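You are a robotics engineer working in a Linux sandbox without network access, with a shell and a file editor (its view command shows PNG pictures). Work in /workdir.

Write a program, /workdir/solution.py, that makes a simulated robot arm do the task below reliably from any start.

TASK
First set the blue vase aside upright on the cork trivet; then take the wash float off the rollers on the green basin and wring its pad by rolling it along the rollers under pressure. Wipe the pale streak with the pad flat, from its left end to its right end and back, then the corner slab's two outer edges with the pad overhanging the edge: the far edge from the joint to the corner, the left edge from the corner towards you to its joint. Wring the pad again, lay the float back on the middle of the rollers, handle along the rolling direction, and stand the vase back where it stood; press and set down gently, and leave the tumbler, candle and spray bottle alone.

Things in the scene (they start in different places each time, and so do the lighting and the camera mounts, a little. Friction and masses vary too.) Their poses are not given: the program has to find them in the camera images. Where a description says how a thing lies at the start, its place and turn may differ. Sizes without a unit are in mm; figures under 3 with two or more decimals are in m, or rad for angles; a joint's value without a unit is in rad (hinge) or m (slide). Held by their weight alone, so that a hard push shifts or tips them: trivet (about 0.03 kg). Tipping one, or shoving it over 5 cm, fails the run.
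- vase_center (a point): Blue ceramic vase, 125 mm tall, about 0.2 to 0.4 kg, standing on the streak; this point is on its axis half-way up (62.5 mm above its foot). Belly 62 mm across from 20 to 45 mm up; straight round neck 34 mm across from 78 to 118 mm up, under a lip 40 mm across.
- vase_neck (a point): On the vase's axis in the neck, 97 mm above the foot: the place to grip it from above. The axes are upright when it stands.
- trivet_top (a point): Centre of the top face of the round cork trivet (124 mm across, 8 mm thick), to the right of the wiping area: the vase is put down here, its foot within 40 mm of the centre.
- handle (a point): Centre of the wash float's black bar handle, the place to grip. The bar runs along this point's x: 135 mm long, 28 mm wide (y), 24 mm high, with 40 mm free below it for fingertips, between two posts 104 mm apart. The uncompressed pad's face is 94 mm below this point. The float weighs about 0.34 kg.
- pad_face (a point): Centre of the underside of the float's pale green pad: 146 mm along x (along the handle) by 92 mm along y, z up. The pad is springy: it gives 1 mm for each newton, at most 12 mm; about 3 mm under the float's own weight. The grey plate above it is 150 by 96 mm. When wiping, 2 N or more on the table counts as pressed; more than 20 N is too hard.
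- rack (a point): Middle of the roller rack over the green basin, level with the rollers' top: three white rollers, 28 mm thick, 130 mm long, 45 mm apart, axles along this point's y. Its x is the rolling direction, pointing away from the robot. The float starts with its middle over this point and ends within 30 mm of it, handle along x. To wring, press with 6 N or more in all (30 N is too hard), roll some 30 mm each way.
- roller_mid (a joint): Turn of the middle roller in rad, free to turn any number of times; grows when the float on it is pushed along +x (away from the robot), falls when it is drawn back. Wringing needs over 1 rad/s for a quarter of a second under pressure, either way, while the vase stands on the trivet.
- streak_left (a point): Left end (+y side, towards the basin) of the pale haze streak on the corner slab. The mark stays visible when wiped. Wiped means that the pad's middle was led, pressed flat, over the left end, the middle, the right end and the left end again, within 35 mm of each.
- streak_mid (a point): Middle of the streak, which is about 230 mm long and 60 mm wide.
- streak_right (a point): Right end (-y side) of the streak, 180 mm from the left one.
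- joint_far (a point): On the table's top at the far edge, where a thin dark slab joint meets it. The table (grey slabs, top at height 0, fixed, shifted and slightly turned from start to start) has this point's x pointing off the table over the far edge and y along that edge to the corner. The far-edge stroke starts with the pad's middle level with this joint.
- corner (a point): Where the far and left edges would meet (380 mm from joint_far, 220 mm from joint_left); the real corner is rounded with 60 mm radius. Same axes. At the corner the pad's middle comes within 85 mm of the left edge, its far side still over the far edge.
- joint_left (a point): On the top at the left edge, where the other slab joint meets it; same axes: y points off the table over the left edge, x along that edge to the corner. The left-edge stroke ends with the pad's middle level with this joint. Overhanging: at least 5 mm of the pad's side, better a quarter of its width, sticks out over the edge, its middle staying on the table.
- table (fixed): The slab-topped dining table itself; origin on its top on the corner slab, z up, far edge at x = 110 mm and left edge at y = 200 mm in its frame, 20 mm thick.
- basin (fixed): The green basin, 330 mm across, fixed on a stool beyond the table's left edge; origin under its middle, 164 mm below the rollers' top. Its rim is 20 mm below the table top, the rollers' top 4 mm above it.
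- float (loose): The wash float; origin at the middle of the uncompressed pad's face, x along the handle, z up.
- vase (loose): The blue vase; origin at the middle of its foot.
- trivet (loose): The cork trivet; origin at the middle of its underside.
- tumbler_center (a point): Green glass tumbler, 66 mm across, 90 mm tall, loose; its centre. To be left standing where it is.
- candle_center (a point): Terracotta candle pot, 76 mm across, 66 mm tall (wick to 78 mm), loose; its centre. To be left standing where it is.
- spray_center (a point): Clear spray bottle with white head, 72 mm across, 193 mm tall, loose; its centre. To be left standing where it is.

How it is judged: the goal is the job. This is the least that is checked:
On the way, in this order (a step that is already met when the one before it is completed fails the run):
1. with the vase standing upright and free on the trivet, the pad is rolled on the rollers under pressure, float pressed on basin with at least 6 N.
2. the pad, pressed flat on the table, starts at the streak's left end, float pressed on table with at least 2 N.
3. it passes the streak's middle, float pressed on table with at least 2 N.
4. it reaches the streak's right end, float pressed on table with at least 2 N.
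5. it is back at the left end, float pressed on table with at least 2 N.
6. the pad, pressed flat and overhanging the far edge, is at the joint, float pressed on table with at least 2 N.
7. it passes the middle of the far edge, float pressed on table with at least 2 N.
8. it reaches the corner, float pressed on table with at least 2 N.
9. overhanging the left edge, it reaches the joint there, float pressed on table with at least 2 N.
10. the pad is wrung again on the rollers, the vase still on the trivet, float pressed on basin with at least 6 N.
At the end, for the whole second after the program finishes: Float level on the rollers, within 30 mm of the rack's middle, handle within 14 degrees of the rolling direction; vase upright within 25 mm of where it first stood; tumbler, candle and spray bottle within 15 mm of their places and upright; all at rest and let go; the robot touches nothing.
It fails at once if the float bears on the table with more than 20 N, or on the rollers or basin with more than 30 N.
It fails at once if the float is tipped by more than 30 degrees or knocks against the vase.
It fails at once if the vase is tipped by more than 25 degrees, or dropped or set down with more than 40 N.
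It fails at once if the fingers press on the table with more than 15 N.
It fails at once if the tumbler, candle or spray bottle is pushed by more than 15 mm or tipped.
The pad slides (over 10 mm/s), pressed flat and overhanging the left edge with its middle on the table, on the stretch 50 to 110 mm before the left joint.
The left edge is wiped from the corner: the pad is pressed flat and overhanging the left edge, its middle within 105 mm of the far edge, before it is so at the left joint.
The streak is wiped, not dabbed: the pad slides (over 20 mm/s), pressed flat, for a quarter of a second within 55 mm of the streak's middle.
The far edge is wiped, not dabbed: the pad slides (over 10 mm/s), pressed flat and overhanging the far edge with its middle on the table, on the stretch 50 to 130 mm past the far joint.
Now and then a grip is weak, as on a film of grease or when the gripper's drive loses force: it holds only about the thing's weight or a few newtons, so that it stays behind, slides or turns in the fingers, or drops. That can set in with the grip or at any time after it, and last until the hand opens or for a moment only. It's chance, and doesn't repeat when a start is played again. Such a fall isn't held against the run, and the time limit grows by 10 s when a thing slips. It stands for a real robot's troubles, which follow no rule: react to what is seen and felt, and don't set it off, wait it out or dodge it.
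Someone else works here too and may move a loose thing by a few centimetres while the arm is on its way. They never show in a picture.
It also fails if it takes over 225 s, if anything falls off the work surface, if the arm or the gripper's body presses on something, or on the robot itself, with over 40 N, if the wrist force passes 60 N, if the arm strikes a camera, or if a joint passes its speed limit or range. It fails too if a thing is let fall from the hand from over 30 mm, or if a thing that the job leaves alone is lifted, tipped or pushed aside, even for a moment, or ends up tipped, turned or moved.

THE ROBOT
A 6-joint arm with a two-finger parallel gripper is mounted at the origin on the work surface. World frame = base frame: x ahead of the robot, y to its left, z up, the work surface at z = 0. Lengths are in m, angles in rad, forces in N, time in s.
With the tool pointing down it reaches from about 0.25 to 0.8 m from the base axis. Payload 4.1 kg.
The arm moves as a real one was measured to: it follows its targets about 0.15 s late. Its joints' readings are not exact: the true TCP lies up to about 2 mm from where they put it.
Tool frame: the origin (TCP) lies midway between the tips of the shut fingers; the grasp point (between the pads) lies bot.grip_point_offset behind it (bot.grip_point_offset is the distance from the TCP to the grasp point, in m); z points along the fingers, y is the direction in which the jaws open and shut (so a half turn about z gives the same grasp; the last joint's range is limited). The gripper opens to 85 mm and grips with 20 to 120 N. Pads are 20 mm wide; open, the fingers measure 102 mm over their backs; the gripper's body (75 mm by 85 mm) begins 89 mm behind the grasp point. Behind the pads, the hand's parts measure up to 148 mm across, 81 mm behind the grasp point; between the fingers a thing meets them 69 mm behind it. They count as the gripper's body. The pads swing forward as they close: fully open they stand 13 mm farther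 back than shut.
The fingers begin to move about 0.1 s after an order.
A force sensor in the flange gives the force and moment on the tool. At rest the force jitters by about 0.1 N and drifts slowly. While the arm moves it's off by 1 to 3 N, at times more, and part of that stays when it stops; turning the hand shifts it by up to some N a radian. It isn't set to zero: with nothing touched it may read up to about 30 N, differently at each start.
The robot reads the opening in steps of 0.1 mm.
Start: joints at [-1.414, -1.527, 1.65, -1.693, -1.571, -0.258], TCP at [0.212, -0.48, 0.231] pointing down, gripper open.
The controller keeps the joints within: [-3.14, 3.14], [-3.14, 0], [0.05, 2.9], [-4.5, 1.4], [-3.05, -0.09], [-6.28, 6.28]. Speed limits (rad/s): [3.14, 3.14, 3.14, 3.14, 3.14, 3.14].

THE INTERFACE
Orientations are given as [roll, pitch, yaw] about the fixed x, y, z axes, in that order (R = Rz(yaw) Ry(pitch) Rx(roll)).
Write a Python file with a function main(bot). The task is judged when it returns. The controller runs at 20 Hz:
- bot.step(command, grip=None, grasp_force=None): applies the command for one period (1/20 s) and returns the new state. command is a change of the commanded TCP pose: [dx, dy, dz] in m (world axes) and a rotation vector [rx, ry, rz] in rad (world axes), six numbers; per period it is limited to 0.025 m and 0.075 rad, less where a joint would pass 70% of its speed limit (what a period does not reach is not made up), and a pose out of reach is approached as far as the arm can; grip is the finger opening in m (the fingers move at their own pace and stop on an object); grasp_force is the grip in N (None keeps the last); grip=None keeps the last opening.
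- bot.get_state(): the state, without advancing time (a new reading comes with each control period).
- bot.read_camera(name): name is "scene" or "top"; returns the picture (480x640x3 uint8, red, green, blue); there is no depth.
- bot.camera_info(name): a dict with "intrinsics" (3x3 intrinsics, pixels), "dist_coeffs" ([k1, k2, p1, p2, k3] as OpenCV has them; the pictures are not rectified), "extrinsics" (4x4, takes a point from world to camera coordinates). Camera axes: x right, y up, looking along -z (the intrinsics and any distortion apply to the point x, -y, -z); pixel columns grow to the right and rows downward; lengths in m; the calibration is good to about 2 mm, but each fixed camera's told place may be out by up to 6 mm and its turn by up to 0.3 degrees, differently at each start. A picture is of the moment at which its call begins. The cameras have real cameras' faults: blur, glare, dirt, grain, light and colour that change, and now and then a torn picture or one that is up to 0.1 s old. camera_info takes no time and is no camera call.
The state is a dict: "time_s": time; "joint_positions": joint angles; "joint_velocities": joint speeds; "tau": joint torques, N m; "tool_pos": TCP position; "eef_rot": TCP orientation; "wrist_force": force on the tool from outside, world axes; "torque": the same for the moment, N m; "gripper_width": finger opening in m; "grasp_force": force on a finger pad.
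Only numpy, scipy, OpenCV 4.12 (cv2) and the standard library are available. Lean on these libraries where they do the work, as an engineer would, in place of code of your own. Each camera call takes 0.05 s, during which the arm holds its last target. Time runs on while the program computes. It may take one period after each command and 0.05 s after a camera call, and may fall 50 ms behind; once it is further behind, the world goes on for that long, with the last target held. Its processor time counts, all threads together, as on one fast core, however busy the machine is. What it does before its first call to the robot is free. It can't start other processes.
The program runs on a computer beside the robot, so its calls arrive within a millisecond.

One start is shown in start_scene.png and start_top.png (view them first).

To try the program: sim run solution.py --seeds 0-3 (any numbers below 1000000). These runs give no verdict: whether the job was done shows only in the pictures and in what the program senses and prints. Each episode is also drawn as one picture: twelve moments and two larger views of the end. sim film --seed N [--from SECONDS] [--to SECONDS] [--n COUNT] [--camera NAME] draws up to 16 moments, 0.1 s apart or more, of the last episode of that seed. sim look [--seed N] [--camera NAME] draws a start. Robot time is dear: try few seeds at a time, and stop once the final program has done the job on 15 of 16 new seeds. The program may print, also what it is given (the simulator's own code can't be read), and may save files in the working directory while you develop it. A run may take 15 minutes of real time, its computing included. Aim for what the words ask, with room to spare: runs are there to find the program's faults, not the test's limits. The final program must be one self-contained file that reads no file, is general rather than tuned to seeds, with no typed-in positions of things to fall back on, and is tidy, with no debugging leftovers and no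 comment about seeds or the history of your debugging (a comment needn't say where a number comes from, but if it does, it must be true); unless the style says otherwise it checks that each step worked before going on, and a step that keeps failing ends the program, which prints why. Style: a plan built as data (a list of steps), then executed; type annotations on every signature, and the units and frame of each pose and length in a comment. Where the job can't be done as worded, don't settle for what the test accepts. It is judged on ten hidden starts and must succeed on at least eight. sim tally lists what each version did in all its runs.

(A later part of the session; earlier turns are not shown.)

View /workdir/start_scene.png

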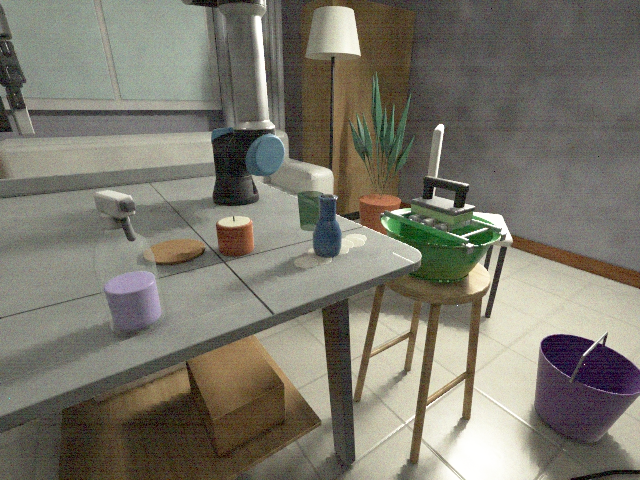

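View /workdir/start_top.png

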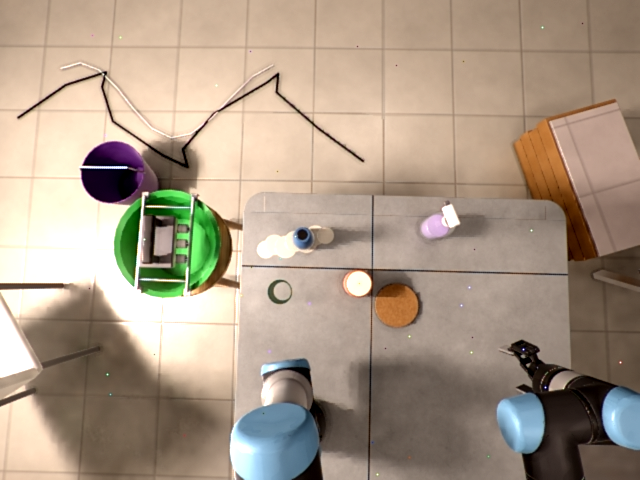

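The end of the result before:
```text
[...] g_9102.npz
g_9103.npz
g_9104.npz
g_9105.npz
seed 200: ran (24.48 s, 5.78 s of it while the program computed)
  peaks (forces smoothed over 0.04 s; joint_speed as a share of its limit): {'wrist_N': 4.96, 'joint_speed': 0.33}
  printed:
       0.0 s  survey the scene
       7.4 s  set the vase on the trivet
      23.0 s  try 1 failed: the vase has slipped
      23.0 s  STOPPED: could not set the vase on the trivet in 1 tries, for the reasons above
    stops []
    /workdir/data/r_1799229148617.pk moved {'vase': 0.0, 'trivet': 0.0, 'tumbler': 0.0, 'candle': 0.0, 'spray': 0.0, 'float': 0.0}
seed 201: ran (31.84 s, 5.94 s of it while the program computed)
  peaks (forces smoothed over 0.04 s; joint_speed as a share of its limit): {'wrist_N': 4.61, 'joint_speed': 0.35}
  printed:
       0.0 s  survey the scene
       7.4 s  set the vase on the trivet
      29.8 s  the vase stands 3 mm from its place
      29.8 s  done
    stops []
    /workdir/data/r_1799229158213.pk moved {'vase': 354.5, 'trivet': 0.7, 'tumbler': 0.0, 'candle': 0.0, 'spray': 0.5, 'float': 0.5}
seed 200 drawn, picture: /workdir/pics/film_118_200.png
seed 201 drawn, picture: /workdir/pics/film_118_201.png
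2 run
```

```bash
cd /workdir/dev && cat rl.py; cat off.py; cat > cg.py <<'E'
from rl import *
import glob
for f in sorted(glob.glob('/workdir/data/r_*')):
    D=load(f[-16:-3]);out=[]
    for s in D['shots']:
        if s['by']!='check_grip':continue
        n=s['held'];pose=s['tcp']-(GRIPS[n].height-.0188)*Z
        sh=lattice(span(0.04,0.002),[0],span(0.024,0.001))
        v=V(D,s)
        sc=v.scores(MODELS[n],np.insert(to_world(pose,sh),3,pose[3],-1))
        inp=(np.abs(sh)<=[.008,0,.003]).all(-1);b=sh.reshape(-1,3)[sc.argmax()]*1e3
        sh2=lattice(span(0.04,0.002),span(0.006,0.002),span(0.024,0.001))
        sc2=v.scores(MODELS[n],np.insert(to_world(pose,sh2),3,pose[3],-1))
        inp2=(np.abs(sh2)<=[.006,.006,.002]).all(-1)
        d=sc.max()-sc[inp].max();d2=sc2.max()-sc2[inp2].max()
        if d>.01 or d2>.01: out.append('%s@%.0f(%.0f,%.0f) %.2f d%.2f|%.2f'%(n[0],s['t'],b[0],b[2],sc.max(),d,d2))
    print(f[-9:],out,[(round(t),e[13:40]) for t,e in D['ev'] if 'failed' in e])
E
OMP_NUM_THREADS=1 OPENBLAS_NUM_THREADS=1 python3 cg.py
```

```text
import sys,glob,pickle,numpy as np,cv2
sys.path.insert(0,'/workdir')
from solution import *
import solution as S
fs=sorted(glob.glob('/workdir/data/r_*'))
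def load(a):
    f=[x for x in fs if a in x][0] if len(a)>4 else fs[int(a)]
    D=pickle.load(open(f,'rb'));D['C']={}
    for s in D['shots']:
        if s['img'].ndim<3: s['img']=cv2.imdecode(s['img'],1)
    for n in('top','scene'):
        c=Camera(D['info'][n]);c.__dict__.update(D['cams'][n]);D['C'][n]=c
    return D
def V(D,s,told=False): return View(Camera(D['info'][s['cam']]) if told else D['C'][s['cam']],np.log(s['img'].astype(np.float32)+20))
def crop(v,p3,r,items,size=400):
    u,w=v.camera.project(np.asarray(p3,float));k=size/2/r;M=np.array([[k,0,size/2-k*u],[0,k,size/2-k*w]])
    im=cv2.warpAffine(np.clip(np.exp(v.image)-20 if v.image.max()>1 else v.image*500,0,255).astype(np.uint8),M,(size,size),flags=cv2.INTER_CUBIC)
    for m,q,c in items:
        for a in v.camera.project(to_world(q,v.outline(m,q,120).points)): cv2.circle(im,tuple((M@[*a,1]).round().astype(int).tolist()),1,c,-1)
    return im[...,::-1]
import sys,time,pickle,glob;sys.path.insert(0,'/workdir')
import numpy as np,cv2
from solution import *
from multiprocessing import Pool
fs=sorted(glob.glob('/workdir/data/g_*.npz'))
def mk(cam,fr): return View(cam,np.log(cv2.GaussianBlur(np.median(fr,0).astype(np.float32),(0,0),.7)+20))
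def views(i):
    d=np.load(fs[i])
    return [mk(Camera({k:d[n+'_'+k] for k in('intrinsics','dist_coeffs','extrinsics')}),d[n][:5]) for n in('top','scene')]
def run(i):
    V=views(i);t=time.time();P=find_all(V,3);t1=time.time()
    adjust_cameras([v.camera for v in V],shared_landmarks(V,P));t2=time.time()
    Q=find_all(V,1)
    Q['streak']=refine(V,'streak',search(V,MODELS['streak'],np.r_[Q['vase'][:3],Q['table'][3]],(.025,.1,.8)))
    return Q,{n:[float(v.scores(MODELS[n],p)) for v in V] for n,p in Q.items()},{n:apart(P[n],Q[n]) for n in P},(t1-t,t2-t1),[v.camera for v in V]
def draw(V,out,sc=1.5):
    ims=[]
    for k,v in enumerate(V):
        im=np.clip(np.exp(v.image)-20,0,255).astype(np.uint8)
        im=cv2.resize(im,None,fx=sc,fy=sc,interpolation=cv2.INTER_CUBIC)
        for n,p in out.items():
            for q in v.camera.project(to_world(p,v.outline(MODELS[n],p,60).points)):
                cv2.circle(im,(int((q[0]+.5)*sc),int((q[1]+.5)*sc)),1,(255,0,0),-1)
        f=lambda *a:[int(x*sc) for x in a]
        a,b,c,d=f(150,350,90,510) if k==0 else f(150,350,30,530);ims.append(im[a:b,c:d])
    return np.hstack(ims)[...,::-1]
if __name__=='__main__':
    R=Pool(4).map(run,range(len(fs)));pickle.dump(R,open('/tmp/R.pk','wb'));print(R[0][3])
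    for i,(Q,s,d,_,_) in enumerate(R): print(i,' | '.join(f"{n[:4]} {s[n][0]:.2f} {s[n][1]:.2f}"+(f" !{d[n]*1e3:.0f}" if d.get(n,0)>.012 else '') for n in Q))
962115.pk [] [(31, ' the hand met something in '), (36, ' the hand met something in '), (39, ' the hand met something in '), (43, ' the hand met something in ')]
108823.pk [] [(42, ' the fingers closed to 24 m'), (59, ' the fingers closed to 24 m'), (75, ' the fingers closed to 24 m'), (92, ' the fingers closed to 24 m')]
279666.pk ['v@18(0,-5) 0.56 d0.01|0.03', 'f@54(0,-2) 0.51 d0.00|0.01', 'f@69(-2,-3) 0.53 d0.00|0.01', 'f@73(-2,-3) 0.47 d0.00|0.02', 'f@88(-2,-3) 0.50 d0.00|0.02', 'f@91(-2,-2) 0.51 d0.00|0.01'] []
555066.pk ['f@82(2,-3) 0.42 d0.00|0.02'] []
569013.pk ['f@56(-2,-4) 0.45 d0.01|0.03', 'f@67(-2,-4) 0.45 d0.01|0.03', 'f@71(4,0) 0.40 d0.00|0.01', 'f@85(-2,-4) 0.45 d0.01|0.03'] []
569143.pk ['f@55(0,-4) 0.55 d0.01|0.03', 'f@66(0,-4) 0.55 d0.01|0.02', 'f@70(8,0) 0.44 d0.00|0.04', 'f@84(0,-4) 0.53 d0.00|0.02'] []
588081.pk ['f@41(0,-8) 0.57 d0.22|0.20', 'f@60(0,-3) 0.54 d0.00|0.01', 'f@61(0,-4) 0.55 d0.00|0.01', 'f@69(0,-3) 0.54 d0.00|0.01', 'f@72(0,-4) 0.53 d0.00|0.02', 'f@84(0,-4) 0.53 d0.00|0.02', 'f@87(2,-3) 0.49 d0.00|0.05', 'f@101(2,-4) 0.55 d0.00|0.02'] [(41, ' the float has slipped')]
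759595.pk ['f@45(0,-3) 0.55 d0.00|0.01', 'f@58(-2,-2) 0.52 d0.00|0.03', 'f@70(-2,-1) 0.51 d0.00|0.02', 'f@88(0,-3) 0.56 d0.00|0.03', 'f@91(-2,-3) 0.56 d0.00|0.01', 'f@100(0,-3) 0.55 d0.00|0.01'] []
768018.pk ['f@43(-2,-3) 0.56 d0.00|0.01', 'f@44(-2,-3) 0.56 d0.00|0.01', 'f@53(-2,-3) 0.57 d0.00|0.01', 'f@57(-2,-4) 0.54 d0.01|0.04', 'f@69(-2,-4) 0.54 d0.01|0.04', 'f@73(0,-3) 0.48 d0.00|0.03', 'f@88(0,-3) 0.54 d0.00|0.02', 'f@90(-2,-3) 0.56 d0.00|0.01', 'f@99(-2,-3) 0.56 d0.00|0.01', 'v@123(-4,-4) 0.58 d0.00|0.01'] []
770253.pk ['f@44(-2,-5) 0.51 d0.01|0.03', 'f@45(-2,-5) 0.51 d0.02|0.03', 'f@54(-2,-5) 0.51 d0.02|0.03', 'f@58(-4,-4) 0.57 d0.00|0.01', 'f@74(0,-1) 0.44 d0.00|0.01', 'f@88(-2,-5) 0.54 d0.02|0.04', 'f@91(-2,-5) 0.51 d0.01|0.02', 'f@100(-2,-5) 0.50 d0.01|0.03'] []
772210.pk ['f@43(-2,-3) 0.53 d0.00|0.01', 'f@44(-2,-3) 0.55 d0.00|0.01', 'f@54(-2,-3) 0.55 d0.00|0.02', 'f@59(-4,-3) 0.48 d0.00|0.04', 'f@70(-4,-3) 0.49 d0.00|0.03', 'f@73(-2,-2) 0.45 d0.00|0.03', 'f@88(-4,-4) 0.54 d0.01|0.04', 'f@90(-2,-3) 0.55 d0.00|0.02', 'f@99(-2,-3) 0.55 d0.00|0.02'] []
965195.pk ['v@20(0,-22) 0.42 d0.14|0.16', 'f@75(2,-2) 0.52 d0.00|0.02', 'f@86(2,-2) 0.52 d0.00|0.02', 'f@90(2,0) 0.42 d0.00|0.02'] [(20, ' the vase has slipped'), (105, ' the pad was not pressed on'), (112, ' the float is not seen stan'), (112, ' the float is not seen stan'), (112, ' the float is not seen stan')]
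445216.pk ['f@56(2,-3) 0.53 d0.00|0.02', 'f@69(-12,-24) 0.48 d0.30|0.33', 'f@86(0,-3) 0.55 d0.00|0.02', 'f@87(0,-3) 0.53 d0.00|0.02', 'f@100(0,-3) 0.53 d0.00|0.02', 'f@104(-2,-3) 0.45 d0.00|0.04', 'f@110(8,4) 0.46 d0.01|0.00', 'f@119(-30,-23) 0.22 d0.05|0.06'] [(69, ' the float has slipped'), (119, ' the float has slipped'), (126, ' the float is not seen stan'), (126, ' the float is not seen stan'), (126, ' the float is not seen stan')]
669155.pk ['f@56(2,-3) 0.53 d0.00|0.03', 'f@78(2,-3) 0.50 d0.00|0.02', 'f@81(0,-3) 0.53 d0.00|0.03', 'f@93(0,-3) 0.53 d0.00|0.03', 'f@97(0,-2) 0.47 d0.00|0.02', 'f@104(10,4) 0.48 d0.01|0.00', 'f@120(2,-2) 0.44 d0.00|0.05', 'f@122(0,-3) 0.46 d0.00|0.03', 'f@136(0,-3) 0.53 d0.00|0.02', 'f@139(0,-2) 0.53 d0.00|0.01', 'f@148(0,-2) 0.53 d0.00|0.01'] [(62, ' the load on the float has '), (104, ' the load on the float has '), (163, ' the vase is no longer betw'), (172, ' the vase is no longer betw'), (181, ' the vase is no longer betw'), (190, ' the vase is no longer betw')]
385257.pk ['v@19(0,-19) 0.52 d0.17|0.19', 'v@37(18,11) 0.47 d0.05|0.07', 'f@75(2,-3) 0.53 d0.00|0.02', 'f@87(2,-3) 0.53 d0.00|0.02', 'f@91(0,-3) 0.45 d0.00|0.04', 'f@105(0,-3) 0.53 d0.00|0.02', 'v@136(-10,-14) 0.32 d0.13|0.15', 'v@157(-20,-15) 0.47 d0.04|0.02'] [(19, ' the vase has slipped'), (136, ' the vase has slipped')]
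148617.pk ['v@18(-2,-7) 0.42 d0.03|0.03', 'v@23(12,4) 0.49 d0.07|0.00'] [(23, ' the vase has slipped')]
158213.pk ['v@22(-12,-7) 0.50 d0.04|0.00'] []
```

```bash
cd /workdir/dev && cat > cg.py <<'E'
from rl import *
import glob,time
rows=[]
sh=lattice(span(0.04,0.002),span(0.006,0.003),np.arange(-24,4)*.001)
for f in sorted(glob.glob('/workdir/data/r_*')):
    D=load(f[-16:-3])
    for s in D['shots']:
        if s['by']!='check_grip':continue
        n=s['held'];pose=s['tcp']-(GRIPS[n].height-.0188)*Z
        v=V(D,s);t=time.process_time()
        sc=v.scores(MODELS[n],np.insert(to_world(pose,sh),3,pose[3],-1));t=time.process_time()-t
        b=sh.reshape(-1,3)[sc.argmax()]*1e3
        ds=[sc.max()-sc[(np.abs(sh[...,0])<=xx+1e-6)&(np.abs(sh[...,1])<=yy+1e-6)&(sh[...,2]>=zz-1e-6)].max() for xx,yy,zz in((.008,.006,-.003),(.008,.006,-.004),(.008,.006,-.005),(.010,.006,-.004))]
        rows.append((ds[1],f[-9:],n,round(s['t']),b.round(),np.round(ds,3),round(sc.max(),2),round(t,2)))
rows.sort(key=lambda r:-r[0]);print(len(rows))
for r in rows[:16]:print(*r[1:])
E
OMP_NUM_THREADS=1 OPENBLAS_NUM_THREADS=1 python3 cg.py; python3 - <<'E'
import sys,pickle,numpy as np
sys.path.insert(0,'/workdir');from solution import *
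R=pickle.load(open('/tmp/R.pk','rb'))
a=np.array([[*to_local(r[0]['table'],r[0]['rack'][:2]),r[0]['rack'][3]-r[0]['table'][3],*to_local(r[0]['table'],to_world(r[0]['streak'],[0,.09]))] for r in R])
print(a.min(0),a.max(0));print(a[np.argsort(-a[:,4])[:12],3:].round(3),np.argsort(-a[:,4])[:12])
E
```

```text
191
445216.pk float 69 [-10.  -3. -24.] [0.301 0.301 0.301 0.296] 0.5 0.07
965195.pk vase 20 [  0.   6. -24.] [0.161 0.161 0.145 0.161] 0.43 0.06
385257.pk vase 19 [  0.   0. -19.] [0.168 0.161 0.158 0.161] 0.52 0.07
385257.pk vase 136 [  6.  -3. -10.] [0.125 0.113 0.091 0.099] 0.34 0.06
588081.pk float 41 [ -4.   6. -10.] [0.151 0.084 0.044 0.084] 0.57 0.08
385257.pk vase 37 [-36.   6. -20.] [0.076 0.069 0.062 0.069] 0.5 0.07
445216.pk float 119 [-22.  -6. -21.] [0.065 0.065 0.065 0.065] 0.23 0.07
148617.pk vase 18 [-6.  6. -9.] [0.032 0.028 0.02  0.028] 0.43 0.07
772210.pk float 59 [-18.   6.  -8.] [0.027 0.027 0.022 0.027] 0.51 0.07
772210.pk float 70 [-18.   6.  -8.] [0.023 0.023 0.019 0.023] 0.51 0.07
385257.pk vase 157 [-38.   6. -21.] [0.023 0.023 0.023 0.023] 0.5 0.06
588081.pk float 87 [ 0. -6. -6.] [0.031 0.022 0.019 0.022] 0.52 0.08
669155.pk float 120 [-2. -6. -6.] [0.026 0.019 0.002 0.019] 0.48 0.08
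768018.pk float 69 [-10.   6.  -7.] [0.033 0.018 0.012 0.018] 0.56 0.07
768018.pk float 57 [-10.   6.  -7.] [0.033 0.018 0.011 0.018] 0.56 0.07
669155.pk float 122 [-2. -6. -6.] [0.027 0.018 0.008 0.018] 0.49 0.08
[-0.08756472  0.39699303 -0.17768519 -0.14110463 -0.07376671] [0.01827255 0.43628552 0.19768519 0.09966744 0.20540174]
[[-0.141  0.205]
 [-0.016  0.204]
 [ 0.019  0.191]
 [-0.08   0.189]
 [-0.07   0.188]
 [-0.083  0.181]
 [ 0.001  0.181]
 [-0.049  0.177]
 [ 0.007  0.173]
 [-0.081  0.171]
 [-0.03   0.168]
 [-0.025  0.164]] [17 34 75 52 14 11 24 63  5 80 36 35]
```

```bash
cd /workdir && PYTHONPATH=dev python3 - <<'E'
from ed import R
R('''        shifts = lattice(span(0.04, 0.002), [0], span(0.024, 0.001))  # [m], hand's frame
''','''        shifts = lattice(span(0.04, 0.002), span(0.006, 0.003),  # [m], hand's frame
                         np.linspace(-0.024, 0.003, 28))
''')
R('''        in_place = (np.abs(shifts) <= [0.008, 0, 0.003]).all(-1)
        if self.grip_is_off() or scores.max() > scores[in_place].max() + 0.05:
''','''        in_place = (np.abs(shifts) < [0.009, 0.007, 0.0045]).all(-1)
        if self.grip_is_off() or scores.max() > scores[in_place].max() + 0.075:
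''')
R('''    """Keeps the pad's middle on the table and, where the streak allows, its side off the stretch
    of the left edge that is to be wiped last."""
''','''    """Keeps 20 mm of the pad on the table and, where the streak allows, its middle too, and its
    side off the stretch of the left edge that is to be wiped last."""
''')
R('''    return np.where(inset(table, poses) < 0.015, np.inf, 2.4 * early)
''','''    inside = inset(table, poses)
    return np.where(inside + PAD_HALF[1] < 0.020, np.inf,
                    2.4 * early + np.maximum(0.015 - inside, 0) / 0.012)
''')
R('''            ground = 0.0 if inset(self.poses["table"], pose) > 0 else ROLLER_TOP
''','''            ground = ROLLER_TOP if apart(pose, self.poses["rack"]) < 0.12 else 0.0
''')
R('''              *(Bulk(0.130, 0.193, 0.020, ahead=x) for x in (-0.005, 0.015, 0.035))],
''','''              *(Bulk(0.130, 0.193, 0.020, ahead=x) for x in (-0.005, 0.015, 0.035))],
    "rack": [Bulk(-0.030, 0, 0.090, ahead=x) for x in span(0.14, 0.07)],
''')
R('''            obstacles = [*self.obstacles("trivet", "vase"), (self.poses["trivet"], trivet)]
''','''            obstacles = [*self.obstacles("trivet", "vase"), (self.poses["trivet"], trivet),
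                         *((self.poses["rack"], bulk) for bulk in BULKS["rack"])]
''')
R('''f"something in the way kept the pad {1000 * miss:.0f} mm from part of {what}"''','''f"for want of room the pad stayed {1000 * miss:.0f} mm from part of {what}"''')
E
cd dev; sed -i 's/for h in CARRY_HEIGHTS:/for h in (GRIPS[name].hover,HIGH_HOVER):/; s/j.glance=lambda:\[\];/j.glance=lambda:[];j.vase_home=j.poses["vase"].copy();/' offplan.py; OMP_NUM_THREADS=1 OPENBLAS_NUM_THREADS=1 python3 offplan.py 17 34 75 52 14 11 24 63 | awk '{print}' | cut -c1-130; cd ..; sim run dev/wrap.py --seeds 200
```

```text
0 0.6s c 57 ; f 94 63 ;  0 streak ; c 56 ; room 58 ;  0 edges ; c 58 ; room 67 ; c 67
1 0.6s c 35 ; f 111 71 ;  0 streak ; c 37 ; room 37 ;  0 edges ; c 37 ; room 45 ; c 45
2 0.6s c 38 ; f 56 38 ;  15 streak ; c 15 ; room 15 ;  0 edges ; c 15 ; room 20 ; c 22
3 0.5s c 30 ; f 55 137 ;  2 streak ; c 17 ; room 12 ;  0 edges ; c 17 ; room 41 ; c 41
4 0.5s c 25 ; f 82 25 ;  12 streak ; c 17 ; room 16 ;  0 edges ; c 17 ; room 55 ; c 56
5 0.6s c 35 ; f 85 81 ;  13 streak ; c 96 ; room 17 ;  0 edges ; c 50 ; room 55 ; c 55
6 0.6s c 36 ; f 23 95 ;  60 streak ; c 4 ; room 3 ;  0 edges ; c 4 ; room 19 ; c 51
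7 0.5s c 44 ; f 87 44 ;  8 streak ; c 42 ; room 14 ;  0 edges ; c 41 ; room 45 ; c 128
8 0.6s c 49 ; f 123 98 ;  0 streak ; c 103 ; room 75 ;  0 edges ; c 91 ; room 91 ; c 91
9 0.6s c 63 ; f 120 63 ;  0 streak ; c 89 ; room 67 ;  0 edges ; c 38 ; room 38 ; c 66
10 0.5s c 68 ; f 91 68 ;  0 streak ; c 29 ; room 24 ;  2 edges ; c 29 ; room 18 ; c 18
11 0.5s c 30 ; f 25 134 ;  28 streak ; c 50 ; room 9 ;  0 edges ; c 35 ; room 79 ; c 79
12 0.6s c 33 ; f 54 140 ;  5 streak ; c 41 ; room 18 ;  0 edges ; c 41 ; room 72 ; c 72
13 0.5s c 40 ; f 59 83 ;  13 streak ; c 17 ; room 17 ;  0 edges ; c 17 ; room 20 ; c 20
14 0.6s c 33 ; f 79 116 ;  17 streak ; c 86 ; room 45 ;  0 edges ; c 54 ; room 57 ; c 81
15 0.6s c 59 ; f 103 82 ;  0 streak ; c 60 ; room 20 ;  0 edges ; c 60 ; room 90 ; c 90
16 0.6s c 37 ; f 115 78 ;  0 streak ; c 91 ; room 43 ;  45 edges ; c 7 ; room 7 ; c 56
17 0.6s c 30 ; f 25 46 ;  20 streak ; c 102 ; room 13 ;  0 edges ; c 37 ; room 71 ; c 95
18 0.6s c 48 ; f 67 108 ;  16 streak ; c 22 ; room 12 ;  0 edges ; c 22 ; room 64 ; c 85
19 0.5s c 33 ; f 53 94 ;  21 streak ; c 79 ; room 10 ;  0 edges ; c 65 ; room 93 ; c 123
20 0.7s c 97 ; f 144 103 ;  26 streak ; c 66 ; room -14 ;  0 edges ; c 94 ; room 70 ; c 70
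21 0.5s c 62 ; f 68 63 ;  6 streak ; c 53 ; room 16 ;  0 edges ; c 53 ; room 53 ; c 64
22 0.5s c 70 ; f 159 73 ;  0 streak ; c 48 ; room 59 ;  0 edges ; c 59 ; room 51 ; c 51
23 0.5s c 37 ; f 49 86 ;  6 streak ; c 17 ; room 14 ;  0 edges ; c 17 ; room 38 ; c 38
24 0.6s c 49 ; f 167 92 ;  0 streak ; c 119 ; room 116 ;  0 edges ; c 99 ; room 56 ; c 56
25 0.5s c 29 ; f 30 29 ;  16 streak ; c 29 ; room 16 ;  0 edges ; c 29 ; room 46 ; c 46
26 0.8s c 28 ; f 27 34 ;  41 streak ; c 16 ; room 3 ;  0 edges ; c 16 ; room 67 ; c 111
27 0.6s c 29 ; f 127 29 ;  0 streak ; c 148 ; room 62 ;  0 edges ; c 95 ; room 104 ; c 104
28 0.5s c 35 ; f 83 75 ;  0 streak ; c 59 ; room 33 ;  0 edges ; c 60 ; room 62 ; c 62
29 0.6s c 26 ; f 135 26 ;  0 streak ; c 80 ; room 80 ;  0 edges ; c 59 ; room 79 ; c 79
30 0.6s c 69 ; f 153 70 ;  0 streak ; c 106 ; room 57 ;  0 edges ; c 59 ; room 47 ; c 47
31 0.6s c 39 ; f 81 62 ;  5 streak ; c 17 ; room 17 ;  0 edges ; c 17 ; room 62 ; c 62
32 0.5s c 46 ; f 148 47 ;  0 streak ; c 80 ; room 95 ;  0 edges ; c 111 ; room 79 ; c 79
33 0.5s c 60 ; f 55 89 ;  4 streak ; c 23 ; room 9 ;  0 edges ; c 23 ; room 72 ; c 78
34 0.6s c 37 ; f 105 116 ;  17 streak ; c 54 ; room 54 ;  0 edges ; c 40 ; room 26 ; c 26
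35 0.6s c 33 ; f 99 60 ;  0 streak ; c 89 ; room 20 ;  0 edges ; c 56 ; room 56 ; c 73
36 0.6s c 38 ; f 94 38 ;  0 streak ; c 90 ; room 22 ;  0 edges ; c 40 ; room 62 ; c 102
37 0.6s c 38 ; f 127 61 ;  0 streak ; c 36 ; room 18 ;  0 edges ; c 47 ; room 60 ; c 76
38 0.6s c 36 ; f 84 113 ;  2 streak ; c 18 ; room 12 ;  0 edges ; c 18 ; room 38 ; c 38
39 0.5s c 47 ; f 110 47 ;  0 streak ; c 25 ; room 25 ;  0 edges ; c 25 ; room 37 ; c 50
40 0.5s c 9 ; f 46 52 ;  34 streak ; c 43 ; room 3 ;  12 edges ; c 15 ; room 15 ; c 85
41 0.6s c 32 ; f 95 45 ;  0 streak ; c 40 ; room 20 ;  0 edges ; c 40 ; room 80 ; c 80
42 0.5s c 31 ; f 73 80 ;  20 streak ; c 46 ; room 9 ;  0 edges ; c 64 ; room 34 ; c 34
43 0.6s c 29 ; f 46 123 ;  13 streak ; c 155 ; room 16 ;  0 edges ; c 73 ; room 73 ; c 136
44 0.5s c 44 ; f 67 51 ;  5 streak ; c 45 ; room 17 ;  0 edges ; c 45 ; room 90 ; c 90
45 0.5s c 43 ; f 50 60 ;  9 streak ; c 22 ; room 16 ;  2 edges ; c 19 ; room 18 ; c 113
46 0.5s c 33 ; f 84 56 ;  8 streak ; c 42 ; room 17 ;  0 edges ; c 24 ; room 24 ; c 83
47 0.5s c 78 ; f 97 85 ;  5 streak ; c 72 ; room 17 ;  0 edges ; c 38 ; room 38 ; c 76
48 0.5s c 63 ; f 104 97 ;  5 streak ; c 55 ; room 17 ;  0 edges ; c 68 ; room 65 ; c 65
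49 0.6s c 25 ; f 71 25 ;  0 streak ; c 86 ; room 22 ;  0 edges ; c 50 ; room 50 ; c 80
50 0.5s c 28 ; f 31 34 ;  8 streak ; c 23 ; room 3 ;  0 edges ; c 23 ; room 50 ; c 50
51 0.6s c 48 ; f 146 48 ;  0 streak ; c 91 ; room 83 ;  0 edges ; c 45 ; room 45 ; c 46
52 0.5s c 43 ; f 122 104 ;  26 streak ; c 69 ; room 44 ;  0 edges ; c 45 ; room 18 ; c 18
53 0.6s c 52 ; f 124 80 ;  0 streak ; c 72 ; room 72 ;  0 edges ; c 71 ; room 19 ; c 20
54 0.5s c 32 ; f 27 52 ;  24 streak ; c 6 ; room 5 ;  0 edges ; c 6 ; room 68 ; c 68
55 0.6s c 103 ; f 149 103 ;  0 streak ; c 158 ; room 44 ;  0 edges ; c 69 ; room 69 ; c 135
56 0.6s c 45 ; f 144 45 ;  0 streak ; c 82 ; room 76 ;  0 edges ; c 18 ; room 18 ; c 89
57 0.5s c 27 ; f 101 27 ;  0 streak ; c 60 ; room 20 ;  0 edges ; c 59 ; room 28 ; c 28
58 0.5s c 35 ; f 63 100 ;  18 streak ; c 96 ; room 14 ;  0 edges ; c 87 ; room 90 ; c 110
59 0.5s c 29 ; f 94 29 ;  5 streak ; c 34 ; room 16 ;  0 edges ; c 45 ; room 41 ; c 41
60 0.6s c 34 ; f 40 142 ;  25 streak ; c 32 ; room 7 ;  11 edges ; c 35 ; room 17 ; c 17
61 0.5s c 56 ; f 79 56 ;  5 streak ; c 17 ; room 17 ;  0 edges ; c 17 ; room 28 ; c 53
62 0.6s c 37 ; f 175 68 ;  0 streak ; c 130 ; room 62 ;  21 edges ; c 8 ; room 8 ; c 53
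63 0.6s c 37 ; f 83 96 ;  26 streak ; c 107 ; room 4 ;  0 edges ; c 38 ; room 38 ; c 86
64 0.5s c 50 ; f 125 50 ;  0 streak ; c 44 ; room 47 ;  0 edges ; c 47 ; room 58 ; c 59
65 0.5s c 30 ; f 133 54 ;  6 streak ; c 139 ; room 51 ;  0 edges ; c 99 ; room 99 ; c 108
66 0.5s c 34 ; f 74 88 ;  5 streak ; c 18 ; room 18 ;  0 edges ; c 18 ; room 36 ; c 36
67 0.5s c 34 ; f 56 46 ;  19 streak ; c 25 ; room 11 ;  0 edges ; c 25 ; room 52 ; c 89
68 0.5s c 66 ; f 120 71 ;  0 streak ; c 78 ; room 58 ;  0 edges ; c 66 ; room 66 ; c 69
69 0.5s c 33 ; f 44 81 ;  19 streak ; c 45 ; room 11 ;  0 edges ; c 42 ; room 42 ; c 86
70 0.5s c 52 ; f 201 52 ;  0 streak ; c 104 ; room 116 ;  0 edges ; c 104 ; room 71 ; c 71
71 0.5s c 48 ; f 139 48 ;  0 streak ; c 87 ; room 87 ;  0 edges ; c 87 ; room 33 ; c 33
72 0.5s c 29 ; f 67 29 ;  4 streak ; c 71 ; room 11 ;  0 edges ; c 75 ; room 97 ; c 97
73 0.5s c 37 ; f 56 61 ;  28 streak ; c 39 ; room 3 ;  0 edges ; c 34 ; room 58 ; c 69
74 0.5s c 36 ; f 52 62 ;  8 streak ; c 67 ; room 14 ;  0 edges ; c 34 ; room 88 ; c 90
75 0.6s c 60 ; f 181 60 ;  10 streak ; c 136 ; room 111 ;  0 edges ; c 59 ; room 59 ; c 72
76 0.5s c 67 ; f 115 75 ;  14 streak ; c 87 ; room 15 ;  6 edges ; c 17 ; room 17 ; c 40
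77 0.5s c 44 ; f 64 49 ;  5 streak ; c 20 ; room 16 ;  0 edges ; c 20 ; room 62 ; c 62
78 0.5s c 62 ; f 67 68 ;  10 streak ; c 17 ; room 17 ;  0 edges ; c 17 ; room 20 ; c 20
79 0.8s c 30 ; f 25 48 ;  48 streak ; c 39 ; room 3 ;  0 edges ; c 33 ; room 50 ; c 81
80 0.5s c 32 ; f 28 133 ;  20 streak ; c 53 ; room 12 ;  0 edges ; c 31 ; room 78 ; c 80
81 0.5s c 54 ; f 74 87 ;  6 streak ; c 44 ; room 14 ;  0 edges ; c 34 ; room 64 ; c 64
82 0.5s c 59 ; f 124 59 ;  5 streak ; c 77 ; room 18 ;  8 edges ; c 17 ; room 17 ; c 63
83 0.5s c 39 ; f 83 84 ;  10 streak ; c 17 ; room 17 ;  0 edges ; c 17 ; room 72 ; c 86
seed 200: ran (135.06 s, 8.96 s of it while the program computed)
  peaks (forces smoothed over 0.04 s; joint_speed as a share of its limit): {'wrist_N': 6.32, 'joint_speed': 0.38}
  printed:
       0.0 s  survey the scene
       7.4 s  set the vase on the trivet
      31.3 s  the vase stands 2 mm from its place
      31.3 s  wring the pad
      53.1 s  pressed with 10.3 N at the start, 8.4 N at the end
      53.1 s  find the streak
      53.1 s  wipe the streak
      53.1 s  the path passes within 30 mm of the ends and middle of the streak
      68.5 s  pressed with 7.4 N at the start, 7.4 N at the end
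      68.5 s  wipe the far and left edges
      68.5 s  the path passes within 0 mm of the ends and middle of the edges
      87.5 s  pressed with 6.6 N at the start, 6.5 N at the end
      87.5 s  wring the pad again
     100.2 s  pressed with 9.7 N at the start, 9.5 N at the end
     100.2 s  lay the float on the rollers
     109.0 s  the float stands 1 mm from its place
     109.0 s  stand the vase where it stood
     133.1 s  the vase stands 2 mm from its place
     133.1 s  done
    stops []
    /workdir/data/r_1799229430401.pk moved {'vase': 1.7, 'trivet': 0.0, 'tumbler': 0.0, 'candle': 0.0, 'spray': 0.0, 'float': 7.9}
seed 200 drawn, picture: /workdir/pics/film_119_200.png
1 run
```

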